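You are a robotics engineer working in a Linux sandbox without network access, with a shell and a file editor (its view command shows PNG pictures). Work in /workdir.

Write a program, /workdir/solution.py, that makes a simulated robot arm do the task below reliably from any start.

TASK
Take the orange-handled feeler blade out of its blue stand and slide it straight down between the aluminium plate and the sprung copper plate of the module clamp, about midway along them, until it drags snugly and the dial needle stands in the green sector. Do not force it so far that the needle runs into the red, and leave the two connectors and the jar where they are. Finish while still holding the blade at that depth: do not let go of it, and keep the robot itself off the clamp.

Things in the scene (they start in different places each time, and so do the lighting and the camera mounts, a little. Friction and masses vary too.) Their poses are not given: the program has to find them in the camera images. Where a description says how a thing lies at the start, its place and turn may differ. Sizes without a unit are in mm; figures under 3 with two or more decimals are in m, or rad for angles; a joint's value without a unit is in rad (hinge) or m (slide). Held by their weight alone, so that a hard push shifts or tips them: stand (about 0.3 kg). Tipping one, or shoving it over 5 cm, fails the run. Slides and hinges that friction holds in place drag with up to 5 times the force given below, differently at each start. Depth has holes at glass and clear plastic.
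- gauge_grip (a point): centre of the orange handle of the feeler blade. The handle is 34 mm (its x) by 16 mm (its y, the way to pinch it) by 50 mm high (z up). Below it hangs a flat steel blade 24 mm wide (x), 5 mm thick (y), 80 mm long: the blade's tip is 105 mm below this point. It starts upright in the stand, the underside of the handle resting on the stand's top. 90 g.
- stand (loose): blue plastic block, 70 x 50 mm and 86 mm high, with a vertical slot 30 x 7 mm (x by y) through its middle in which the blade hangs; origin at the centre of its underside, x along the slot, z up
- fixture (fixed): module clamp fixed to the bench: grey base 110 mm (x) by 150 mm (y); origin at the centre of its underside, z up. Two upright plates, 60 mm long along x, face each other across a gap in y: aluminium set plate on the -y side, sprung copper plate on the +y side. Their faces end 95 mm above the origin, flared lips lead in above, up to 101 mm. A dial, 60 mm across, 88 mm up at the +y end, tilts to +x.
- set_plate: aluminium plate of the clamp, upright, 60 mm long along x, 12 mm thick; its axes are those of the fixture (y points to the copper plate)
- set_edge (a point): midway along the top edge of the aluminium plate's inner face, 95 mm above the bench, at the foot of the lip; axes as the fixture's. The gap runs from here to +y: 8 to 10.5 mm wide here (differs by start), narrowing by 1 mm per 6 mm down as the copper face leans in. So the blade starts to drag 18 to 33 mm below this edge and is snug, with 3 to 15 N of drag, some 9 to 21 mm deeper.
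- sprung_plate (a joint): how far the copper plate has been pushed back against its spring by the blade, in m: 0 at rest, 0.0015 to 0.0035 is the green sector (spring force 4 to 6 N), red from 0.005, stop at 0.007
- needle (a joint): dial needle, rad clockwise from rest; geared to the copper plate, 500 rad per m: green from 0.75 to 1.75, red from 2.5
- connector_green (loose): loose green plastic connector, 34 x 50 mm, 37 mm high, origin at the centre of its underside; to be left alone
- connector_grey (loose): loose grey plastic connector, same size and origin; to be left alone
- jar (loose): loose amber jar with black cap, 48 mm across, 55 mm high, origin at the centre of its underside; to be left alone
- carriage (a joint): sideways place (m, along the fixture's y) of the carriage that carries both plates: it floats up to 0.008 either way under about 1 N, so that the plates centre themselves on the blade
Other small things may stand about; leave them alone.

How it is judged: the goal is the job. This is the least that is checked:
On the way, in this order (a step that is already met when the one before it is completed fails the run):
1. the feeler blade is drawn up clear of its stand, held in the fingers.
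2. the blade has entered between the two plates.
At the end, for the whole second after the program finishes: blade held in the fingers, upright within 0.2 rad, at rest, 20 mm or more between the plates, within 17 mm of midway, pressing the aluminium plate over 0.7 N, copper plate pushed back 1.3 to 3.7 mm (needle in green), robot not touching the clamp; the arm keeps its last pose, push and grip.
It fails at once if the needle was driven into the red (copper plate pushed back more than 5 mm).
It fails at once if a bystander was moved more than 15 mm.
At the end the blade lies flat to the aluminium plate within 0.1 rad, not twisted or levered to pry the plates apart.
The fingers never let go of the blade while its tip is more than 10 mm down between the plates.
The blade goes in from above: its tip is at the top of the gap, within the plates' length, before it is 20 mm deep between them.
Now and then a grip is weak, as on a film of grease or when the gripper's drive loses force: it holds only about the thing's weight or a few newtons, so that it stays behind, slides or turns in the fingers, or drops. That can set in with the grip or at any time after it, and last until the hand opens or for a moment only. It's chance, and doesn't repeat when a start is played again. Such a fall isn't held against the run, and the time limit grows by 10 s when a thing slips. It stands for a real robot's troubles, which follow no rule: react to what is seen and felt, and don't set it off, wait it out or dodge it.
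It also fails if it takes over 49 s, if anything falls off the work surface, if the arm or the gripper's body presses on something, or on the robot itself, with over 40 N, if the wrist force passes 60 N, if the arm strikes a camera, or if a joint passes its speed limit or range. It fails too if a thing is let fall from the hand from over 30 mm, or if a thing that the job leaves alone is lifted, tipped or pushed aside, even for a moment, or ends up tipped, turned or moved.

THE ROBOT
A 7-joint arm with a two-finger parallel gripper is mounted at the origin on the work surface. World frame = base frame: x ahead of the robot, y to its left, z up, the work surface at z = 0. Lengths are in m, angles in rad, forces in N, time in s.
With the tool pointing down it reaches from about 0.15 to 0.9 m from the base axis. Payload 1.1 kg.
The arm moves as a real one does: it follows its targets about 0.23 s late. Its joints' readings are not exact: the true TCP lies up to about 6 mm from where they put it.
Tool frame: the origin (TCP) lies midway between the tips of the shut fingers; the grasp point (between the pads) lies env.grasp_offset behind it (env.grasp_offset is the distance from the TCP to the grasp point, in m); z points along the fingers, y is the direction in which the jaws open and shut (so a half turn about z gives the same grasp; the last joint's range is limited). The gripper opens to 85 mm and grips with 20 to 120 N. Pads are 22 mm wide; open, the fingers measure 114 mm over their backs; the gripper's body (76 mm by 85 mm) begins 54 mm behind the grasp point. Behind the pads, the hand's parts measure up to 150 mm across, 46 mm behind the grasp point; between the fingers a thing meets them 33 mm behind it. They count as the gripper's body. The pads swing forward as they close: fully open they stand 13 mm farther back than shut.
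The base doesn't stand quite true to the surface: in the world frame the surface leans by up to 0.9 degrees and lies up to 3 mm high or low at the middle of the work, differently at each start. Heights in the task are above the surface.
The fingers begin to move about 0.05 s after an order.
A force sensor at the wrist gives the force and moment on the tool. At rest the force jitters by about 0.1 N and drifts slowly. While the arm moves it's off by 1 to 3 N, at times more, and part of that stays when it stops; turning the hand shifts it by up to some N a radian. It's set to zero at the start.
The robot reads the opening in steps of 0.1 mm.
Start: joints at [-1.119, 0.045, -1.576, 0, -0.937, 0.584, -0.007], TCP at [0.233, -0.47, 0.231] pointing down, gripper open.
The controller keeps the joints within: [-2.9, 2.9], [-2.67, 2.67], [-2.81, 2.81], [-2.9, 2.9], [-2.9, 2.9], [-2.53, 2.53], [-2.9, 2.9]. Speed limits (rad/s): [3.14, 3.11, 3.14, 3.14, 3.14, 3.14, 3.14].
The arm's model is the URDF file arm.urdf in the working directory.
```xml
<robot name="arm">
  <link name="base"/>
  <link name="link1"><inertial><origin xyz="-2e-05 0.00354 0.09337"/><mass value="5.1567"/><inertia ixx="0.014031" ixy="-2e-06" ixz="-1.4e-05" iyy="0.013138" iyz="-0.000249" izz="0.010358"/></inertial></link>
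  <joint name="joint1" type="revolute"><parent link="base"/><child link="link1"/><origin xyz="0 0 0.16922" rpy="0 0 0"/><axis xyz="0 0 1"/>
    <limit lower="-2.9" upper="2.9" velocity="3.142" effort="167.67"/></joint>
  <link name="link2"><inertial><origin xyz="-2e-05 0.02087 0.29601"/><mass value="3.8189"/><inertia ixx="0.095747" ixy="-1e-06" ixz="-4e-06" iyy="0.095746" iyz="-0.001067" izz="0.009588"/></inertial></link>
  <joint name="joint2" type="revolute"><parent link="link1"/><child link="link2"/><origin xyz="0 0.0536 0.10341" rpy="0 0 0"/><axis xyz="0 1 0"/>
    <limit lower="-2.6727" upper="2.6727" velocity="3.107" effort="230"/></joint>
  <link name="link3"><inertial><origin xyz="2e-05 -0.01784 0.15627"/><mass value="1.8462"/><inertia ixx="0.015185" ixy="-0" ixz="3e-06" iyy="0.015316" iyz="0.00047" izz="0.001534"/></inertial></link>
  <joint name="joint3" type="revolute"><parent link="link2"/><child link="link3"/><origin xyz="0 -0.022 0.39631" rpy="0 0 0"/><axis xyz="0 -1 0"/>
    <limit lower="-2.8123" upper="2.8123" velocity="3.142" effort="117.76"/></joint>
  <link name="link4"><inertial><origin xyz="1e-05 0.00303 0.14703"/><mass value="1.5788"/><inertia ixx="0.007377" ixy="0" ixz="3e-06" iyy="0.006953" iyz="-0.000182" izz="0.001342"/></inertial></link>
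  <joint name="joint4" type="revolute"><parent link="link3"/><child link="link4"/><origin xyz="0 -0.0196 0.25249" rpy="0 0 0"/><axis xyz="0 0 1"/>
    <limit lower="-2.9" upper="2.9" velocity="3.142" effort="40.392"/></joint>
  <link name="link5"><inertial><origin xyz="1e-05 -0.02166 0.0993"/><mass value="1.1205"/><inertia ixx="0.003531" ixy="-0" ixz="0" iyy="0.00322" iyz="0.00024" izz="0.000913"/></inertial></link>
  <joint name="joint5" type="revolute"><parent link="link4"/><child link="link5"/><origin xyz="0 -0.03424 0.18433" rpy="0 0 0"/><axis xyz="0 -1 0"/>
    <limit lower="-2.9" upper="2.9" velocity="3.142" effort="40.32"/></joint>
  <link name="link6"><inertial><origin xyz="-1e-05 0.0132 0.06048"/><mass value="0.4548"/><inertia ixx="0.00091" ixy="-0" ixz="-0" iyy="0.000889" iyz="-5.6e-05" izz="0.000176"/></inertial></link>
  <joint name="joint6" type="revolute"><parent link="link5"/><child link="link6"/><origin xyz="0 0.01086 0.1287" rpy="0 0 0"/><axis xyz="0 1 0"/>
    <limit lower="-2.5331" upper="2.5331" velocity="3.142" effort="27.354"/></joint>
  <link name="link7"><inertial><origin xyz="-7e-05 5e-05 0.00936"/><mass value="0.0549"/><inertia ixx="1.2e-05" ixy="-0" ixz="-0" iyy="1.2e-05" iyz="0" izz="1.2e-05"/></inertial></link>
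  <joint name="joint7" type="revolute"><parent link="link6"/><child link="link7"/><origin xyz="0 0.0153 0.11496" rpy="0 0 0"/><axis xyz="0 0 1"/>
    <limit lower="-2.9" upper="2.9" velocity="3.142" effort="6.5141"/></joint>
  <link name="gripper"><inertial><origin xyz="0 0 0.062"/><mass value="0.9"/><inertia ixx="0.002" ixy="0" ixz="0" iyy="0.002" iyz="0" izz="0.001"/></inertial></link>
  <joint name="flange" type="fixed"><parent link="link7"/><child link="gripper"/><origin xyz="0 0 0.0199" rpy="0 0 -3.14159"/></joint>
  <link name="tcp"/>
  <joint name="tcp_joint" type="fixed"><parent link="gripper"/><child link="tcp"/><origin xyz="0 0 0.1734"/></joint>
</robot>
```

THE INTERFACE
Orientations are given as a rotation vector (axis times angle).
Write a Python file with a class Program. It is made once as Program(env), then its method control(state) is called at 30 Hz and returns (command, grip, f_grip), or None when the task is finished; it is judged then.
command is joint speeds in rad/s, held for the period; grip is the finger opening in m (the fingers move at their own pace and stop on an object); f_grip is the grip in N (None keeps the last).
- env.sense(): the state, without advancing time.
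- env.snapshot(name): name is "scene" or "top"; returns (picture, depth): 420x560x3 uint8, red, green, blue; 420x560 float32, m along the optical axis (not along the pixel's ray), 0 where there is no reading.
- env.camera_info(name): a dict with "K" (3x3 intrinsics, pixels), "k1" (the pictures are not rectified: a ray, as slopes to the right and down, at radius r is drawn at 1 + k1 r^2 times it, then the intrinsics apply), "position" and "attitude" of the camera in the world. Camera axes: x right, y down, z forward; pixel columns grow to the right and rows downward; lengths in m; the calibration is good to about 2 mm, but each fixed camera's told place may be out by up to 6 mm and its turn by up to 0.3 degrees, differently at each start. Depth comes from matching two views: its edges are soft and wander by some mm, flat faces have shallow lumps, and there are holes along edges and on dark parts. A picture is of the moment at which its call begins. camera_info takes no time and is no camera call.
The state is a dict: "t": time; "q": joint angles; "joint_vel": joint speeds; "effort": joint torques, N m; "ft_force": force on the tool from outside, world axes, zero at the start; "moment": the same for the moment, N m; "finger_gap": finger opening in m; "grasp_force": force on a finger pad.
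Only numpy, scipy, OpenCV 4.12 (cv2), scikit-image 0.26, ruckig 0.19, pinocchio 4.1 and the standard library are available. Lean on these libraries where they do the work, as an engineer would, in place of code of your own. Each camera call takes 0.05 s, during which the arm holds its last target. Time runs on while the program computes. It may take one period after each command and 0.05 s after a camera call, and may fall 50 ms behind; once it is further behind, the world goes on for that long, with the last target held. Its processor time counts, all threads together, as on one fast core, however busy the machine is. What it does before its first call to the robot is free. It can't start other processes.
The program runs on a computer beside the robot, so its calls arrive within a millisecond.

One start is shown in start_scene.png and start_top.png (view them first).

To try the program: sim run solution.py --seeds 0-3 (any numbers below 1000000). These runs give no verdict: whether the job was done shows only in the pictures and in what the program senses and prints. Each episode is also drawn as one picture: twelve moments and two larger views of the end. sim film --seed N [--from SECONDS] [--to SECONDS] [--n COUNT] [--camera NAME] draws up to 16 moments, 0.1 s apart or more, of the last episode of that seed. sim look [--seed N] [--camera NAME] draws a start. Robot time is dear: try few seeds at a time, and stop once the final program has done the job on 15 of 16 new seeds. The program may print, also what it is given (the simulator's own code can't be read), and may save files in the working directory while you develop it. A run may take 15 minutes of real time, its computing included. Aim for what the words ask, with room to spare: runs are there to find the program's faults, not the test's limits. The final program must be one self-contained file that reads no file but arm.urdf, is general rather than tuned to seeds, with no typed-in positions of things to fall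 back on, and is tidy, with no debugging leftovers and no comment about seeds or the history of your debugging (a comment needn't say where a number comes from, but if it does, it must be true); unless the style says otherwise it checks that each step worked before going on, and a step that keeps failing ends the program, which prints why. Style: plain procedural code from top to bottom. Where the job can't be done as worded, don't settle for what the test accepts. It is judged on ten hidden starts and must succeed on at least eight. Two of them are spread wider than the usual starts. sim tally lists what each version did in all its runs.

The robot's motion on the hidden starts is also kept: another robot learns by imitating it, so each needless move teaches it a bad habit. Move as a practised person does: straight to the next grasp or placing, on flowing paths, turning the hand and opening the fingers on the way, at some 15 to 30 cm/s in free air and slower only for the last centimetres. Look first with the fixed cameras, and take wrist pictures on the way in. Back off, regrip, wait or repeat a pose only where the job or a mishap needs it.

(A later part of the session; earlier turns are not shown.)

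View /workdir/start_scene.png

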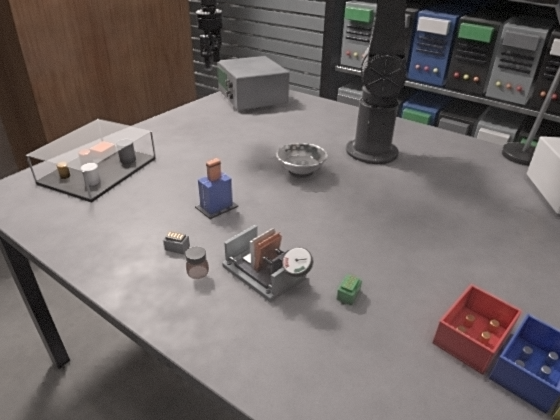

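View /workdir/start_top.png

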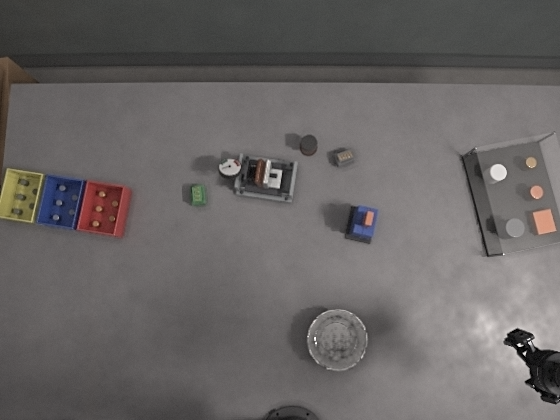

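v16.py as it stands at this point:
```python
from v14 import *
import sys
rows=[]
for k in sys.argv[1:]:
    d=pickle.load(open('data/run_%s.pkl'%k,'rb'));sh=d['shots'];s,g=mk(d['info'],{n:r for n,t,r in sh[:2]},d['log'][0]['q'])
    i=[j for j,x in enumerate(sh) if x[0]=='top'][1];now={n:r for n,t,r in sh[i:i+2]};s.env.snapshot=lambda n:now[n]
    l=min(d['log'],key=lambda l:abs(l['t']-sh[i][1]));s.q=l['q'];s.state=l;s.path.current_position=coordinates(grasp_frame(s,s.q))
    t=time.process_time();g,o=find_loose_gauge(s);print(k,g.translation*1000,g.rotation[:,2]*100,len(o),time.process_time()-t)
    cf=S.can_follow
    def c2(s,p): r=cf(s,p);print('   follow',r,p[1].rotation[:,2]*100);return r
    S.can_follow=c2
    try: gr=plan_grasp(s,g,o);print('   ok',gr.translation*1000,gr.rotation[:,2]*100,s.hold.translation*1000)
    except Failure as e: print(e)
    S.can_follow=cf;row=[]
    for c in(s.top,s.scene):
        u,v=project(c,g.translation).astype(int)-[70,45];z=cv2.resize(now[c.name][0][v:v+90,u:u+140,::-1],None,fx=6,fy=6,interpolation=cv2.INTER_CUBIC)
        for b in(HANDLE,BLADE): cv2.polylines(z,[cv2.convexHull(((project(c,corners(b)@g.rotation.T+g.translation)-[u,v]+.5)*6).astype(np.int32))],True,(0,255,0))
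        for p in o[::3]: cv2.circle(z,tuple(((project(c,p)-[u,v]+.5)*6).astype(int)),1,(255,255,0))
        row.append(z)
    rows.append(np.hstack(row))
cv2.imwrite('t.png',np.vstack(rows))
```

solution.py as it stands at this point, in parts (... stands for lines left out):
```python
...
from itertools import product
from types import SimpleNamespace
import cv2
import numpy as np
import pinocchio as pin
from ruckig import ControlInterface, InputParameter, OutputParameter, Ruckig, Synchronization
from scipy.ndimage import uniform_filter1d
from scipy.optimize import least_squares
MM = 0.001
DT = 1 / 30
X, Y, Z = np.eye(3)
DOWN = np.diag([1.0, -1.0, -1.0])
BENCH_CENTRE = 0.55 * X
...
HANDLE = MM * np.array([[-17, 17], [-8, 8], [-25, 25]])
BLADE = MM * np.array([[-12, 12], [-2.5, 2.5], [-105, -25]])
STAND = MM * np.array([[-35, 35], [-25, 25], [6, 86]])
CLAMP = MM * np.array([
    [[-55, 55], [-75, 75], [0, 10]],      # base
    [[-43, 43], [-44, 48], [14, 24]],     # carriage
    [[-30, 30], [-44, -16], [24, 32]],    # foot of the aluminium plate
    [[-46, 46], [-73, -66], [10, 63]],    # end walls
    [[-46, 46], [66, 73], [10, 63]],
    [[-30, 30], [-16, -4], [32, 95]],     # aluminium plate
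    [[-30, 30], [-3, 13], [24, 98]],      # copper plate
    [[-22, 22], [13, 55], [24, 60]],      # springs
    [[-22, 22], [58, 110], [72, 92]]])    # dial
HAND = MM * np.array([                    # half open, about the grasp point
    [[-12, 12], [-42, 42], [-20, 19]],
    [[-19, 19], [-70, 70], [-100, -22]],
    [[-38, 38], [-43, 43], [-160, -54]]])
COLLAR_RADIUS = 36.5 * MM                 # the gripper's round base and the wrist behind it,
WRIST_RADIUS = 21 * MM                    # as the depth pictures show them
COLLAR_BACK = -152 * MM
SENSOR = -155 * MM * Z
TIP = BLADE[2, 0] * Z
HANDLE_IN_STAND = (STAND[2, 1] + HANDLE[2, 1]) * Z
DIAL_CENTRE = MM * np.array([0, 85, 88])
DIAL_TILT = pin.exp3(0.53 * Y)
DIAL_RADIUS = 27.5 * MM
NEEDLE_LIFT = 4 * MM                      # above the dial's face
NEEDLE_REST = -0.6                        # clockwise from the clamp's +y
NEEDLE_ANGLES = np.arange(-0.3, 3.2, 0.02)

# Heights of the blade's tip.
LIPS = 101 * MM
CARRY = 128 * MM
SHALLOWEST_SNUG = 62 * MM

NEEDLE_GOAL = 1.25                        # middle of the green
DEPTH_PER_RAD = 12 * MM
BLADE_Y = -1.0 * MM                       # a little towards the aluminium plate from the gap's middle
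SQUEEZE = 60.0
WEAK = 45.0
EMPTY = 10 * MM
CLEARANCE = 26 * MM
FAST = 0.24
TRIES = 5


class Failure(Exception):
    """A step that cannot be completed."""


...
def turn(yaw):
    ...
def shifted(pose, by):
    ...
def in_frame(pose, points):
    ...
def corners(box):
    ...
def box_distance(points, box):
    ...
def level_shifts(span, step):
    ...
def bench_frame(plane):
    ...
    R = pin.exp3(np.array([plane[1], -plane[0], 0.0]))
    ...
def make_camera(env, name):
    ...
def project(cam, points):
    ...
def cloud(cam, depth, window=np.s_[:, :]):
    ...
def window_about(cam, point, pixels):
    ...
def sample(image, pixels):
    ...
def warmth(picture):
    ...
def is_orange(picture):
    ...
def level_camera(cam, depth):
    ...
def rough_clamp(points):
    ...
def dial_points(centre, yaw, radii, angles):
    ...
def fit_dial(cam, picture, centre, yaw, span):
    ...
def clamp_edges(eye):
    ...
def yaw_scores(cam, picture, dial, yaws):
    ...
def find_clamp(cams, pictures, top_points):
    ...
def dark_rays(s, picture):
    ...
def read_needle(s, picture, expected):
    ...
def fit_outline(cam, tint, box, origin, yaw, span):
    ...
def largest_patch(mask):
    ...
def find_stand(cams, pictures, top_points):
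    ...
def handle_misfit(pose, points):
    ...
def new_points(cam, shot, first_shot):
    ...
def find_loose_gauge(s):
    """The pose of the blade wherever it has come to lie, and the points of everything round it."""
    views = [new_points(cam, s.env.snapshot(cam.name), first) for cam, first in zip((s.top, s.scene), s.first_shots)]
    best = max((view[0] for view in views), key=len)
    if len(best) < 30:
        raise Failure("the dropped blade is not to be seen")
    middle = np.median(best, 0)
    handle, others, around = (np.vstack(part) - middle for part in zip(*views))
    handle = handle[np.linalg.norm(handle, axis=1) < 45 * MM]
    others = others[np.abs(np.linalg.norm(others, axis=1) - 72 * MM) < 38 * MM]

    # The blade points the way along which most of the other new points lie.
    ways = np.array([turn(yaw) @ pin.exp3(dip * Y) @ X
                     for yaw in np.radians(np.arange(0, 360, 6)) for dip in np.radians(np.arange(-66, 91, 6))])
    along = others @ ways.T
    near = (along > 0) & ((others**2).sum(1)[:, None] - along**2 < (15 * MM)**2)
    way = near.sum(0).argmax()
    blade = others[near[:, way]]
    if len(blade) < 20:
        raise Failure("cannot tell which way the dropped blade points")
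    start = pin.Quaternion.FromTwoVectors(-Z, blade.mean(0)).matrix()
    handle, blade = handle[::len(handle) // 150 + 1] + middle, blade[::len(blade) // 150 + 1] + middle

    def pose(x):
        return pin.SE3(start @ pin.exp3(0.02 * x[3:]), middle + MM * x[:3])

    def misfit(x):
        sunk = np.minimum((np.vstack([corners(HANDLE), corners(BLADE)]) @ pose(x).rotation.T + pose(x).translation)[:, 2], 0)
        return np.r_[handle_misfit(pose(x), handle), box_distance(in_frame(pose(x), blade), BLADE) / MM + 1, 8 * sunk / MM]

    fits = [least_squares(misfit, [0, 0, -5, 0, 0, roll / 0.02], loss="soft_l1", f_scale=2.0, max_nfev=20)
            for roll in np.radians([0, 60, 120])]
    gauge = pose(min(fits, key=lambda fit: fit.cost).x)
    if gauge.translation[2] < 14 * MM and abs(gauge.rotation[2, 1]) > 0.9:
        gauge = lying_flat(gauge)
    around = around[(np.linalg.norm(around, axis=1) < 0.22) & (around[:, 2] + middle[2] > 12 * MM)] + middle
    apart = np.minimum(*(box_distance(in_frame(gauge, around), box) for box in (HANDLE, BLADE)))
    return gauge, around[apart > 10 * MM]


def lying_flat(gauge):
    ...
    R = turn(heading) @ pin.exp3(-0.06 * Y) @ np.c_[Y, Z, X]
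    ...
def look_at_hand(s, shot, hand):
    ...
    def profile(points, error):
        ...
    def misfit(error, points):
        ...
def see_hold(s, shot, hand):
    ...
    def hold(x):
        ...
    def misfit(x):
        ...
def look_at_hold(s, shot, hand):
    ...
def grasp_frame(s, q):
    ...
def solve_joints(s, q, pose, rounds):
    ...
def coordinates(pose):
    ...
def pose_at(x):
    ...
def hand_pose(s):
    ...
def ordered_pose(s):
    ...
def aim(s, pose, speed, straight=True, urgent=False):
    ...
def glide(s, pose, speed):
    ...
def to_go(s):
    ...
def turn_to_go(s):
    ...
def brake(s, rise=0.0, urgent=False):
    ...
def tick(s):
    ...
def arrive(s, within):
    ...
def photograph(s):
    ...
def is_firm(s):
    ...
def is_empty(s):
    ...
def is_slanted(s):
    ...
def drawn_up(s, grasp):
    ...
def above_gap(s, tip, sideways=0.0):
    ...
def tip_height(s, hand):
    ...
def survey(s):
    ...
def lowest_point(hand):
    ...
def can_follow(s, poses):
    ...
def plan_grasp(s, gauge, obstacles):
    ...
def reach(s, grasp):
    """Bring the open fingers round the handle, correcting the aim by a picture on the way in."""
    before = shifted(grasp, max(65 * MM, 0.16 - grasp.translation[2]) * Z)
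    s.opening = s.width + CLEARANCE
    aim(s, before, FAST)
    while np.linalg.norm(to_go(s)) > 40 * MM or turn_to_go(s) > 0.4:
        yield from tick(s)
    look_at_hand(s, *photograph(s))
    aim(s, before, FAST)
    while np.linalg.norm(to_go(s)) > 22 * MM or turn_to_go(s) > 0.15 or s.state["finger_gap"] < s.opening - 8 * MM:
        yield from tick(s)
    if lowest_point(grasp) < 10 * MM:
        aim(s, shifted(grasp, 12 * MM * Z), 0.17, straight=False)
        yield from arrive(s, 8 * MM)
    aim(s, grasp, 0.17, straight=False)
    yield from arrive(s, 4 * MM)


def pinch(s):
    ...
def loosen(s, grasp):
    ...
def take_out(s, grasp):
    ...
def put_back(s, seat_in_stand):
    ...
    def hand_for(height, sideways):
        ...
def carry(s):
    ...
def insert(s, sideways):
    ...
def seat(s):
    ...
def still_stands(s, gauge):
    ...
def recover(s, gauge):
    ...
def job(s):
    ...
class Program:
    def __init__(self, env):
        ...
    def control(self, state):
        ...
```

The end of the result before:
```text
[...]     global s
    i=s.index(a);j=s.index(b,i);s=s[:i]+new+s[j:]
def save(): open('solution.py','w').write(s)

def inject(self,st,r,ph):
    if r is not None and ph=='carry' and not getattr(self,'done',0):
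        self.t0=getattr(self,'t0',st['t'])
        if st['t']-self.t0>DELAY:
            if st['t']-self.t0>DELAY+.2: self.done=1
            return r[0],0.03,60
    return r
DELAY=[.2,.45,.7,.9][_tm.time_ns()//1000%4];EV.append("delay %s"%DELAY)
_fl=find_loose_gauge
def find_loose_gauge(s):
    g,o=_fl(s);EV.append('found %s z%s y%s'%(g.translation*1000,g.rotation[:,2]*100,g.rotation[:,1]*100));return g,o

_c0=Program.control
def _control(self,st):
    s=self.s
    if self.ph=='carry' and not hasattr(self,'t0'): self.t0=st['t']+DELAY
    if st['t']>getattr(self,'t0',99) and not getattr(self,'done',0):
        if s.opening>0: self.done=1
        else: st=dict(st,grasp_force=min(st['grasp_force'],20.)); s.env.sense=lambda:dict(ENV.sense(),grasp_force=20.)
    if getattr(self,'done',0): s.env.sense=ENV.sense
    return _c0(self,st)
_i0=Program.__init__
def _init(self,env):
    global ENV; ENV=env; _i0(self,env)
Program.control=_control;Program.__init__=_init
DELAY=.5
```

```bash
cd /workdir && sed -n 900,930p solution.py; for p in ".065 .022" ".075 .022" ".075 .016" ".08 .022" ".07 .014"; do set -- $p; sed "s/\.065\*Z/$1*Z/g; s/>\.022 /> $2 /; s/range(3000)/range(1000)/" v24.py | sed '/^s.path.current_position=x0;s.q=q0/,$d' > v24b.py; echo $p; python3 v24b.py | tail -1; done
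```

```text
            hold=None,          # the blade's pose in the hand
            was_firm=False,
            slipped=False,      # the grip has given way and nothing has been done about it yet
            disturbed=False)    # it has given way at some time since the fingers shut
        self.steps = job(self.s)

    def control(self, state):
        self.s.state = state
        if self.s.q is None:
            self.s.q = np.array(state["q"])
        try:
            return next(self.steps, None)
        except Failure as reason:
            print(f"Stopping: {reason}.")
            return None
.065 .022
errors 0 xy left at handle top mm 13.68197124800332 undershoot -8.326672684688674e-14
.075 .022
errors 0 xy left at handle top mm 12.631052727874238 undershoot -8.326672684688674e-14
.075 .016
errors 0 xy left at handle top mm 7.8361271855933445 undershoot -6.938893903907228e-14
.08 .022
errors 0 xy left at handle top mm 10.354300415898688 undershoot -8.326672684688674e-14
.07 .014
errors 0 xy left at handle top mm 10.354300415898688 undershoot -6.938893903907228e-14
```

```bash
cd /workdir && python3 - <<'E'
exec(open('ed.py').read())
rep("max(65 * MM, 0.16","max(75 * MM, 0.16")
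rep("np.linalg.norm(to_go(s)) > 22 * MM or","np.linalg.norm(to_go(s)) > 16 * MM or")
save()
E
cat solution.py wrap.py > dev.py; sim run dev.py --seeds 46-49 | grep -v -e drawn -e printed
```

```text
seed 46: ran (11.04 s, 0.16 s of it while the program computed)
  peaks (forces smoothed over 0.04 s; joint_speed as a share of its limit): {'wrist_N': 5.44, 'joint_speed': 0.22}
    The blade is snug and the needle is in the green.
    388295 
      0.0 reach 2.1:hand[-1.8 -2.2  4.4] 
      3.2 take_out/pinch 3.4:WEAK2 3.4:end60 
      3.5 take_out 4.1:hold[-0.1  0.   0.6]/0.00 
      4.1 carry 5.1:WEAK43 5.3:end64 5.5:hold[-9.6  0.  -5.6]/0.07 6.4:hand[ 1.8 -1.1  0.6] 6.4:hold[-3.4  0.  -5. ]/0.00 
      6.6 insert 7.4:0.00@96 7.6:0.00@87 7.9:0.00@79 8.1:0.08@73 8.4:0.38@67 8.6:0.72@63 8.9:1.00@58 9.1:1.14@56 9.4:1.18@55 9.6:1.22@55 
      9.6 
      END tip [ 0.6 -0.8 55.2] F [-0.1 -0.4  2.8] side -1.1 [-1.2 0.0] Mz 0.08 My 0.00 lip Fz 0.8 y [ 0.4 -2. ] grip 64 tcpz 144
seed 47: ran (10.62 s, 0.22 s of it while the program computed)
  peaks (forces smoothed over 0.04 s; joint_speed as a share of its limit): {'wrist_N': 5.56, 'joint_speed': 0.21}
    The blade is snug and the needle is in the green.
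    406520 
      0.0 reach 2.1:hand[1.5 1.3 5.3] 
      3.2 take_out/pinch 
      3.5 take_out 4.2:hold[-2.8  0.  -0.6]/0.02 
      4.2 carry 6.2:hand[-1.2 -1.6  0.6] 6.2:hold[-4.4  0.   0.1]/0.03 
      6.4 insert 7.5:0.00@84 7.7:0.00@76 8.0:0.18@70 8.2:0.50@65 8.5:0.74@60 8.7:1.02@57 9.0:1.14@54 9.2:1.30@54 
      9.2 
      END tip [ 0.3 -0.7 53.7] F [ 0.6 -1.1  3.2] side -1.7 [-1.9 0.1] Mz -0.08 My -0.06 lip Fz 1.0 y [ 1.  -1.9] grip 59 tcpz 143
seed 48: ran (11.32 s, 0.37 s of it while the program computed)
  peaks (forces smoothed over 0.04 s; joint_speed as a share of its limit): {'wrist_N': 5.98, 'joint_speed': 0.15}
    The blade is snug and the needle is in the green.
    389387 
      0.1 reach 2.3:hand[ 2.2 -3.7  7.9] 
      3.4 take_out/pinch 3.6:WEAK7 3.7:end59 
      3.7 take_out 4.4:hold[0.6 0.  0. ]/0.02 
      4.4 carry 6.6:hand[ 1.2 -2.4 -2.3] 6.6:hold[-7.9  0.   1.2]/0.06 
      6.7 insert 7.8:0.00@84 8.1:0.00@76 8.3:0.06@70 8.6:0.38@65 8.8:0.72@60 9.1:1.04@56 9.3:1.22@54 9.6:1.28@53 9.8:1.28@53 
      9.8 
      END tip [ 0.4  0.7 53.1] F [-1.1  1.5  3.1] side 0.9 [-0.1 4.2] Mz -0.03 My 0.06 lip Fz 2.6 y [ 0.2 -1.8] grip 59 tcpz 142
seed 49: ran (9.59 s, 0.16 s of it while the program computed)
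  peaks (forces smoothed over 0.04 s; joint_speed as a share of its limit): {'wrist_N': 7.59, 'joint_speed': 0.2}
    The blade is snug and the needle is in the green.
    383246 
      0.0 reach 1.7:hand[-0.4 -1.4 -1.7] 
      2.8 take_out/pinch 
      3.1 take_out 3.7:hold[ 1.5  0.  -2. ]/0.04 
      3.7 carry 5.2:hand[-0.7 -1.9  1.7] 5.2:hold[-9.1  0.  -2.5]/0.07 
      5.4 insert 6.4:0.02@85 6.7:0.02@77 6.9:0.22@71 7.2:0.68@66 7.4:1.00@61 7.7:1.18@59 7.9:1.24@58 8.2:1.28@58 
      8.2 
      END tip [ 0.6 -1.4 57.8] F [-0.1 -1.9  4. ] side -1.6 [-3.1 0.0] Mz -0.07 My -0.03 lip Fz 1.5 y [ 0.5 -1.7] grip 59 tcpz 147
4 run
```

```bash
cd /workdir && cat solution.py wrap.py inj_weak.py > dev.py; sim run dev.py --seeds 50-51 | grep -v -e drawn -e printed; cat solution.py wrap.py inj_drop.py > dev.py; sim run dev.py --seeds 52-54 | grep -v -e drawn -e printed
```

```text
seed 50: ran (16.76 s, 0.16 s of it while the program computed)
  peaks (forces smoothed over 0.04 s; joint_speed as a share of its limit): {'wrist_N': 6.1, 'joint_speed': 0.17}
    The blade is snug and the needle is in the green.
    410540 
      0.0 reach 1.7:hand[-2.  -1.8  7.5] 
      2.8 take_out/pinch 
      3.1 take_out 3.8:hold[-5.7  0.  -0.8]/0.03 
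      3.8 carry 4.3:WEAK20 4.7:hold[-4.9  0.  -0.2]/0.04 
      4.7 put_back 5.9:hold[-1.8  0.   0.5]/0.01 
      9.0 loosen 9.0:end20 
      9.6 take_out/pinch 
      9.8 take_out 10.5:hold[-0.5  0.   1.2]/0.01 
      10.5 carry 12.5:hand[-1.2 -0.8 -1.9] 12.5:hold[-9.2  0.  -0.1]/0.09 
      12.7 insert 13.8:-0.02@84 14.1:-0.02@76 14.3:0.16@70 14.6:0.64@65 14.8:1.00@60 15.1:1.22@58 15.3:1.26@57 
      15.3 
      END tip [ 0.7 -0.7 57.3] F [-0.2  1.2  3.7] side 0.6 [-0.1 1.8] Mz -0.09 My 0.02 lip Fz 1.9 y [ 0.4 -1.9] grip 59 tcpz 147
seed 51: ran (18.88 s, 0.15 s of it while the program computed)
  peaks (forces smoothed over 0.04 s; joint_speed as a share of its limit): {'wrist_N': 7.35, 'joint_speed': 0.2}
    The blade is snug and the needle is in the green.
    394848 
      0.0 reach 2.8:hand[-3.  -1.1  4.7] 
      3.9 take_out/pinch 4.2:WEAK1 4.2:end60 
      4.2 take_out 4.9:hold[-0.3  0.  -0.6]/0.01 
      4.9 carry 5.5:WEAK20 5.9:hold[-2.3  0.  -0.2]/0.00 
      5.9 put_back 7.1:hold[-3.4  0.   0.6]/0.02 
      10.2 loosen 10.2:end20 
      10.7 take_out/pinch 
      11.0 take_out 
      11.4 take_out/loosen 
      12.3 take_out/pinch 
      12.6 take_out 13.2:hold[ 1.   0.  -1.1]/0.03 
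      13.2 carry 14.6:hand[-1.4  1.9  0.3] 14.6:hold[-3.2  0.  -0.7]/0.00 
      14.8 insert 15.9:0.08@84 16.2:0.08@76 16.4:0.42@70 16.7:0.74@65 16.9:1.06@61 17.2:1.18@59 17.4:1.18@59 
      17.4 
      END tip [ 0.7 -0.5 58.5] F [-0.4  3.6  2.8] side 2.2 [-0.0 2.8] Mz -0.12 My 0.03 lip Fz 0.7 y [ 0.6 -0.5] grip 59 tcpz 148
2 run
seed 52: ran (13.68 s, 0.32 s of it while the program computed)
  peaks (forces smoothed over 0.04 s; joint_speed as a share of its limit): {'wrist_N': 6.04, 'joint_speed': 0.2}
    The blade is snug and the needle is in the green.
    415382 delay 0.2 
      0.0 reach 2.6:hand[-2.1 -0.6  3.7] 
      3.7 take_out/pinch 
      4.0 take_out 4.7:hold[-2.9  0.  -0.9]/0.02 
      4.7 carry 
      5.3 recover 
      5.8 reach 6.3:hand[-1.5  1.3 -0. ] 
      7.4 take_out/pinch 
      7.7 take_out 8.4:hold[-7.3  0.   0.8]/0.03 
      8.4 carry 9.5:hand[-0.8  0.6  0.6] 9.5:hold[-4.   0.  -1.5]/0.01 
      9.7 insert 10.7:-0.12@85 11.0:0.12@77 11.2:0.42@71 11.5:0.82@66 11.7:1.14@62 12.0:1.22@61 12.2:1.24@60 
      12.2 
      END tip [ 0.7 -1.  60.3] F [0.4 0.3 3.7] side 1.0 [-0.0 1.3] Mz 0.12 My 0.04 lip Fz 1.6 y [ 0.1 -0.5] grip 59 tcpz 150
seed 53: ran (20.84 s, 0.24 s of it while the program computed)
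  peaks (forces smoothed over 0.04 s; joint_speed as a share of its limit): {'wrist_N': 4.48, 'joint_speed': 0.68}
    The blade is snug and the needle is in the green.
    411771 delay 0.45 
      0.0 reach 2.5:hand[-4.2 -1.1  2.1] 
      3.6 take_out/pinch 3.9:WEAK5 3.9:end60 
      3.9 take_out 4.6:hold[0.6 0.  1. ]/0.02 
      4.6 carry 
      5.5 recover found [668.5 118.8  20.7] z[95.2 29.5  8.1] y[-27.8  94.6 -16.7] 
      7.1 reach 9.0:hand[3.1 0.7 2.8] 
      10.8 take_out/pinch 
      11.1 take_out 
      11.3 take_out/loosen 
      12.0 take_out/pinch 12.2:WEAK6 12.2:end62 
      12.3 take_out 13.4:hold[ 0.2  0.  24.1]/0.00 
      13.4 carry 13.9:hold[ -0.6   0.  -26.8]/0.01 16.0:hand[-3.9 -1.4 -0.1] 16.0:hold[-8.6  0.  -1.2]/0.15 
      16.4 insert 17.2:0.06@96 17.4:0.06@87 17.7:0.06@79 17.9:0.06@73 18.2:0.10@67 18.4:0.50@63 18.7:0.80@58 18.9:1.10@54 19.2:1.26@53 19.4:1.32@52 
      19.4 
      END tip [-0.1 -1.2 52.2] F [-0.   2.   2.9] side 1.3 [-0.1 3.1] Mz 0.24 My -0.47 lip Fz 0.7 y [0.6 0.2] grip 62 tcpz 151
seed 54: ran (19.37 s, 0.17 s of it while the program computed)
  peaks (forces smoothed over 0.04 s; joint_speed as a share of its limit): {'wrist_N': 4.27, 'joint_speed': 0.54}
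    The blade is snug and the needle is in the green.
    411360 delay 0.9 
      0.0 reach 2.5:hand[-2.   0.7  8.7] 
      3.6 take_out/pinch 3.8:WEAK3 3.9:end60 
      3.9 take_out 4.5:hold[-2.1  0.  -6.9]/0.02 
      4.5 carry 5.0:hold[-1.9  0.   1.6]/0.02 
      5.9 recover found [487.2 -64.6   9.5] z[-32.4 -94.4   6. ] y[ 1.9  5.7 99.8] 
      7.5 reach 8.8:hand[ 2.3  1.9 -4.2] 
      10.6 take_out/pinch 
      10.9 take_out 12.1:hold[ 0.  -6.8 -4.1]/0.07 
      12.1 carry 14.8:hand[-2.1 -1.7  6.7] 14.8:hold[ 0.  -3.8 -4.6]/0.04 
      14.9 insert 15.7:0.00@97 16.0:0.02@87 16.2:0.04@79 16.5:0.10@73 16.7:0.44@67 17.0:0.82@62 17.2:1.06@59 17.5:1.26@57 17.7:1.42@56 18.0:1.30@56 
      18.0 
      END tip [ 0.2 -1.4 55.8] F [0.  2.1 4.5] side 3.5 [-0.4 3.5] Mz 0.06 My -0.02 lip Fz 0.3 y [ 1.3 -2.4] grip 60 tcpz 158
3 run
```

```bash
cd /workdir && python3 - <<'E'
import re,ast
s=open('solution.py').read()
t=ast.parse(s)
names=[n.id for n in ast.walk(t) if isinstance(n,ast.Name)]
for n in t.body:
    if isinstance(n,ast.Assign):
        for x in ast.walk(n.targets[0]):
            if isinstance(x,ast.Name) and names.count(x.id)<2: print('unused',x.id)
    if isinstance(n,ast.FunctionDef):
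        if names.count(n.name)<1: print('unused fn',n.name)
        loc=[x for x in ast.walk(n) if isinstance(x,ast.Name)]
        for a in {x.id for x in loc if isinstance(x.ctx,ast.Store)}|{a.arg for a in n.args.args}:
            if a!='_' and not any(x.id==a and isinstance(x.ctx,ast.Load) for x in loc): print(n.name,'unused local',a)
    if isinstance(n,(ast.Import,ast.ImportFrom)):
        for a in n.names:
            if (a.asname or a.name) not in names: print('unused import',a.name)
for a in sorted(set(re.findall(r'\bs\.(\w+)',s))): 
    if len(re.findall(r'\bs\.'+a+r'\b',s))<2: print('attr once',a)
for i,l in enumerate(s.split('\n')):
    if len(l)>120: print(i+1,len(l),l)
E
```

```text
attr once planner
363 125         sunk = np.minimum((np.vstack([corners(HANDLE), corners(BLADE)]) @ pose(x).rotation.T + pose(x).translation)[:, 2], 0)
364 123         return np.r_[handle_misfit(pose(x), handle), box_distance(in_frame(pose(x), blade), BLADE) / MM + 1, 8 * sunk / MM]
821 122         speed = np.interp(ordered_tip, [SHALLOWEST_SNUG, LIPS - 15 * MM, LIPS + 3 * MM, CARRY], [0.022, 0.04, 0.04, 0.11])
```

```bash
cd /workdir && python3 - <<'E'
exec(open('ed.py').read())
between("        sunk = np.minimum(","\n    fits = [least_squares(misfit, [0, 0, -5",
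"""        gauge = pose(x)
        heights = np.vstack([corners(HANDLE), corners(BLADE)]) @ gauge.rotation[2] + gauge.translation[2]
        off_blade = box_distance(in_frame(gauge, blade), BLADE) / MM + 1
        return np.r_[handle_misfit(gauge, handle), off_blade, 8 * np.minimum(heights, 0) / MM]
""")
rep("""        speed = np.interp(ordered_tip, [SHALLOWEST_SNUG, LIPS - 15 * MM, LIPS + 3 * MM, CARRY], [0.022, 0.04, 0.04, 0.11])
        glide(s, above_gap(s, goal, sideways), speed)
""","""        glide(s, above_gap(s, goal, sideways), np.interp(ordered_tip, *INSERTION_SPEEDS))
""")
rep("""SHALLOWEST_SNUG = 62 * MM
""","""SHALLOWEST_SNUG = 62 * MM                 # mid-green in the narrowest gap
INSERTION_SPEEDS = [SHALLOWEST_SNUG, LIPS - 15 * MM, LIPS + 3 * MM, CARRY], [0.022, 0.04, 0.04, 0.11]
""")
rep("# Heights of the blade's tip.","# Heights of the blade's tip, and its speed on the way down past them.")
rep("""SQUEEZE = 60.0
WEAK = 45.0
EMPTY = 10 * MM
CLEARANCE = 26 * MM
FAST = 0.24
""","""SQUEEZE = 60.0
WEAK = 45.0                               # a pad force below this is a grip giving way
EMPTY = 10 * MM                           # a finger gap below this holds nothing
CLEARANCE = 26 * MM                       # how much wider than the handle the fingers open
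FAST = 0.24                               # m/s along each axis
""")
save()
E
sed -n 358,374p solution.py; ls data/run_411771.pkl && python3 v16.py 411771 | tail -5; sim run solution.py --seeds 100-103
```

```text
    handle, blade = handle[::len(handle) // 150 + 1] + middle, blade[::len(blade) // 150 + 1] + middle

    def pose(x):
        return pin.SE3(start @ pin.exp3(0.02 * x[3:]), middle + MM * x[:3])

    def misfit(x):
        gauge = pose(x)
        heights = np.vstack([corners(HANDLE), corners(BLADE)]) @ gauge.rotation[2] + gauge.translation[2]
        off_blade = box_distance(in_frame(gauge, blade), BLADE) / MM + 1
        return np.r_[handle_misfit(gauge, handle), off_blade, 8 * np.minimum(heights, 0) / MM]

    fits = [least_squares(misfit, [0, 0, -5, 0, 0, roll / 0.02], loss="soft_l1", f_scale=2.0, max_nfev=20)
            for roll in np.radians([0, 60, 120])]
    gauge = pose(min(fits, key=lambda fit: fit.cost).x)
    if gauge.translation[2] < 14 * MM and abs(gauge.rotation[2, 1]) > 0.9:
        gauge = lying_flat(gauge)
    around = around[(np.linalg.norm(around, axis=1) < 0.22) & (around[:, 2] + middle[2] > 12 * MM)] + middle
data/run_411771.pkl
411771 [668.5 118.8  20.7] [95.2 29.5  8.1] 2400 0.5060118659999999
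   follow True [-58.4 -30.5 -75.2]
   ok [670.3 119.8  31.5] [-58.4 -30.5 -75.2] [ 5.4 -1.4  9.4]
seed 100: ran (10.09 s, 0.12 s of it while the program computed)
  peaks (forces smoothed over 0.04 s; joint_speed as a share of its limit): {'wrist_N': 5.69, 'joint_speed': 0.2}
  printed:
    The blade is snug and the needle is in the green.
seed 101: ran (12.26 s, 0.38 s of it while the program computed)
  peaks (forces smoothed over 0.04 s; joint_speed as a share of its limit): {'wrist_N': 8.56, 'joint_speed': 0.21}
  printed:
    The blade is snug and the needle is in the green.
seed 102: ran (9.94 s, 0.09 s of it while the program computed)
  peaks (forces smoothed over 0.04 s; joint_speed as a share of its limit): {'wrist_N': 2.71, 'joint_speed': 0.28}
  printed:
    The blade is snug and the needle is in the green.
seed 103: ran (11.71 s, 0.24 s of it while the program computed)
  peaks (forces smoothed over 0.04 s; joint_speed as a share of its limit): {'wrist_N': 6.8, 'joint_speed': 0.22}
  printed:
    The blade is snug and the needle is in the green.
seed 100 drawn, picture: /workdir/pics/film_78_100.png
seed 101 drawn, picture: /workdir/pics/film_78_101.png
seed 102 drawn, picture: /workdir/pics/film_78_102.png
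seed 103 drawn, picture: /workdir/pics/film_78_103.png
4 run
```

View /workdir/pics/film_78_101.png

View /workdir/pics/film_78_102.png

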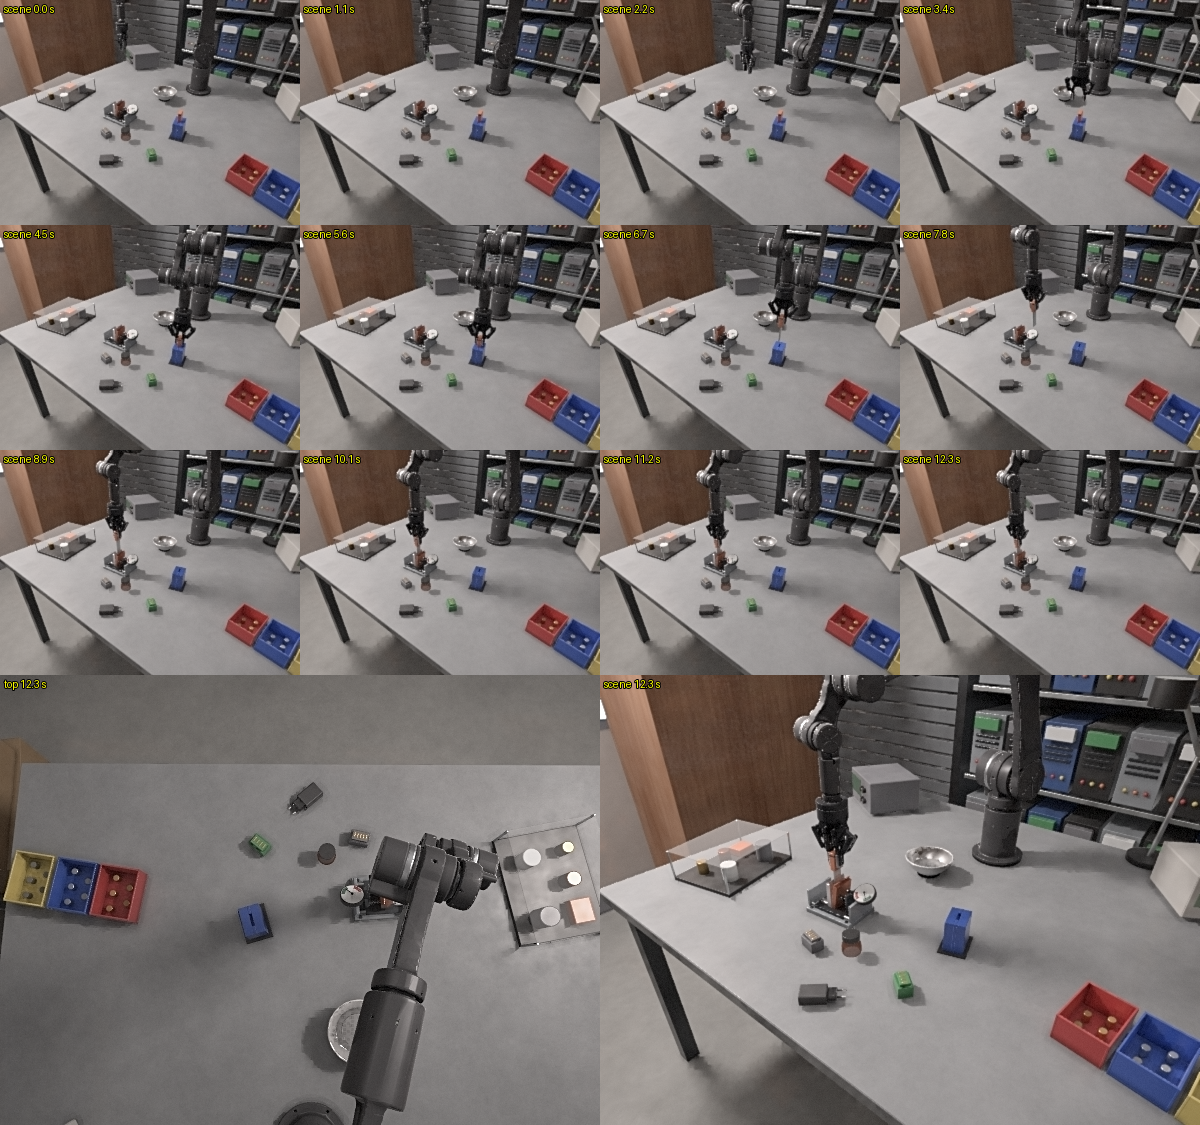

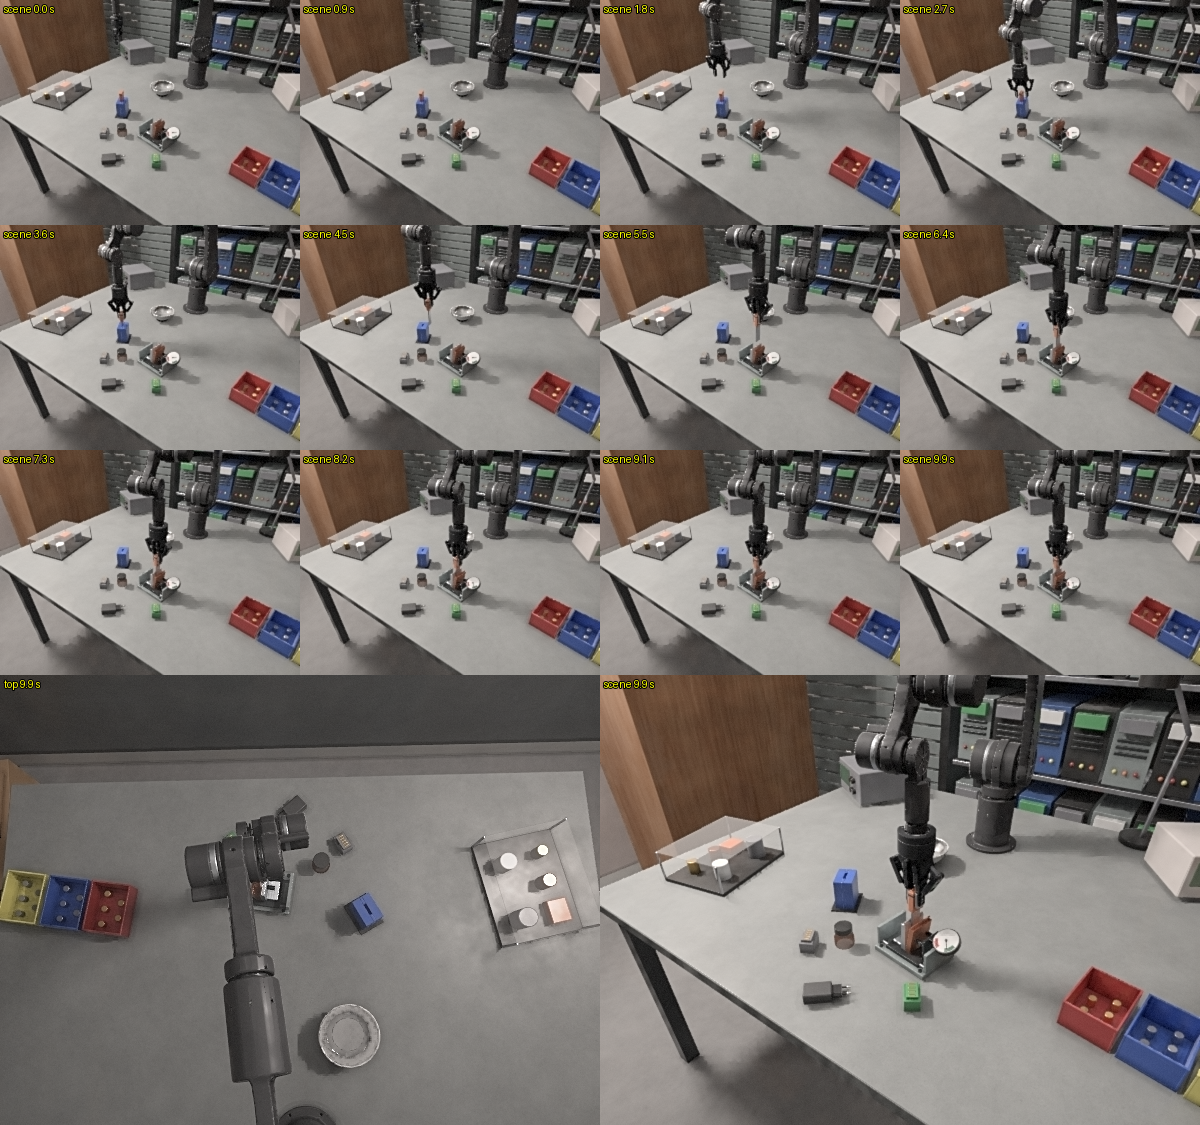

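```bash
cd /workdir && sim run solution.py --seeds 104-109 | grep -v printed
```

```text
seed 104: ran (10.72 s, 0.12 s of it while the program computed)
  peaks (forces smoothed over 0.04 s; joint_speed as a share of its limit): {'wrist_N': 6.16, 'joint_speed': 0.21}
    The blade is snug and the needle is in the green.
seed 105: ran (9.77 s, 0.15 s of it while the program computed)
  peaks (forces smoothed over 0.04 s; joint_speed as a share of its limit): {'wrist_N': 7.12, 'joint_speed': 0.21}
    The blade is snug and the needle is in the green.
seed 106: ran (10.84 s, 0.14 s of it while the program computed)
  peaks (forces smoothed over 0.04 s; joint_speed as a share of its limit): {'wrist_N': 6.48, 'joint_speed': 0.2}
    The blade is snug and the needle is in the green.
seed 107: ran (9.13 s, 0.15 s of it while the program computed)
  peaks (forces smoothed over 0.04 s; joint_speed as a share of its limit): {'wrist_N': 6.75, 'joint_speed': 0.19}
    The blade is snug and the needle is in the green.
seed 108: ran (9.7 s, 0.12 s of it while the program computed)
  peaks (forces smoothed over 0.04 s; joint_speed as a share of its limit): {'wrist_N': 5.61, 'joint_speed': 0.22}
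    The blade is snug and the needle is in the green.
seed 109: ran (11.18 s, 0.3 s of it while the program computed)
  peaks (forces smoothed over 0.04 s; joint_speed as a share of its limit): {'wrist_N': 7.66, 'joint_speed': 0.21}
    The blade is snug and the needle is in the green.
seed 104 drawn, picture: /workdir/pics/film_84_104.png
seed 105 drawn, picture: /workdir/pics/film_84_105.png
seed 106 drawn, picture: /workdir/pics/film_84_106.png
seed 107 drawn, picture: /workdir/pics/film_84_107.png
seed 108 drawn, picture: /workdir/pics/film_84_108.png
seed 109 drawn, picture: /workdir/pics/film_84_109.png
6 run
```

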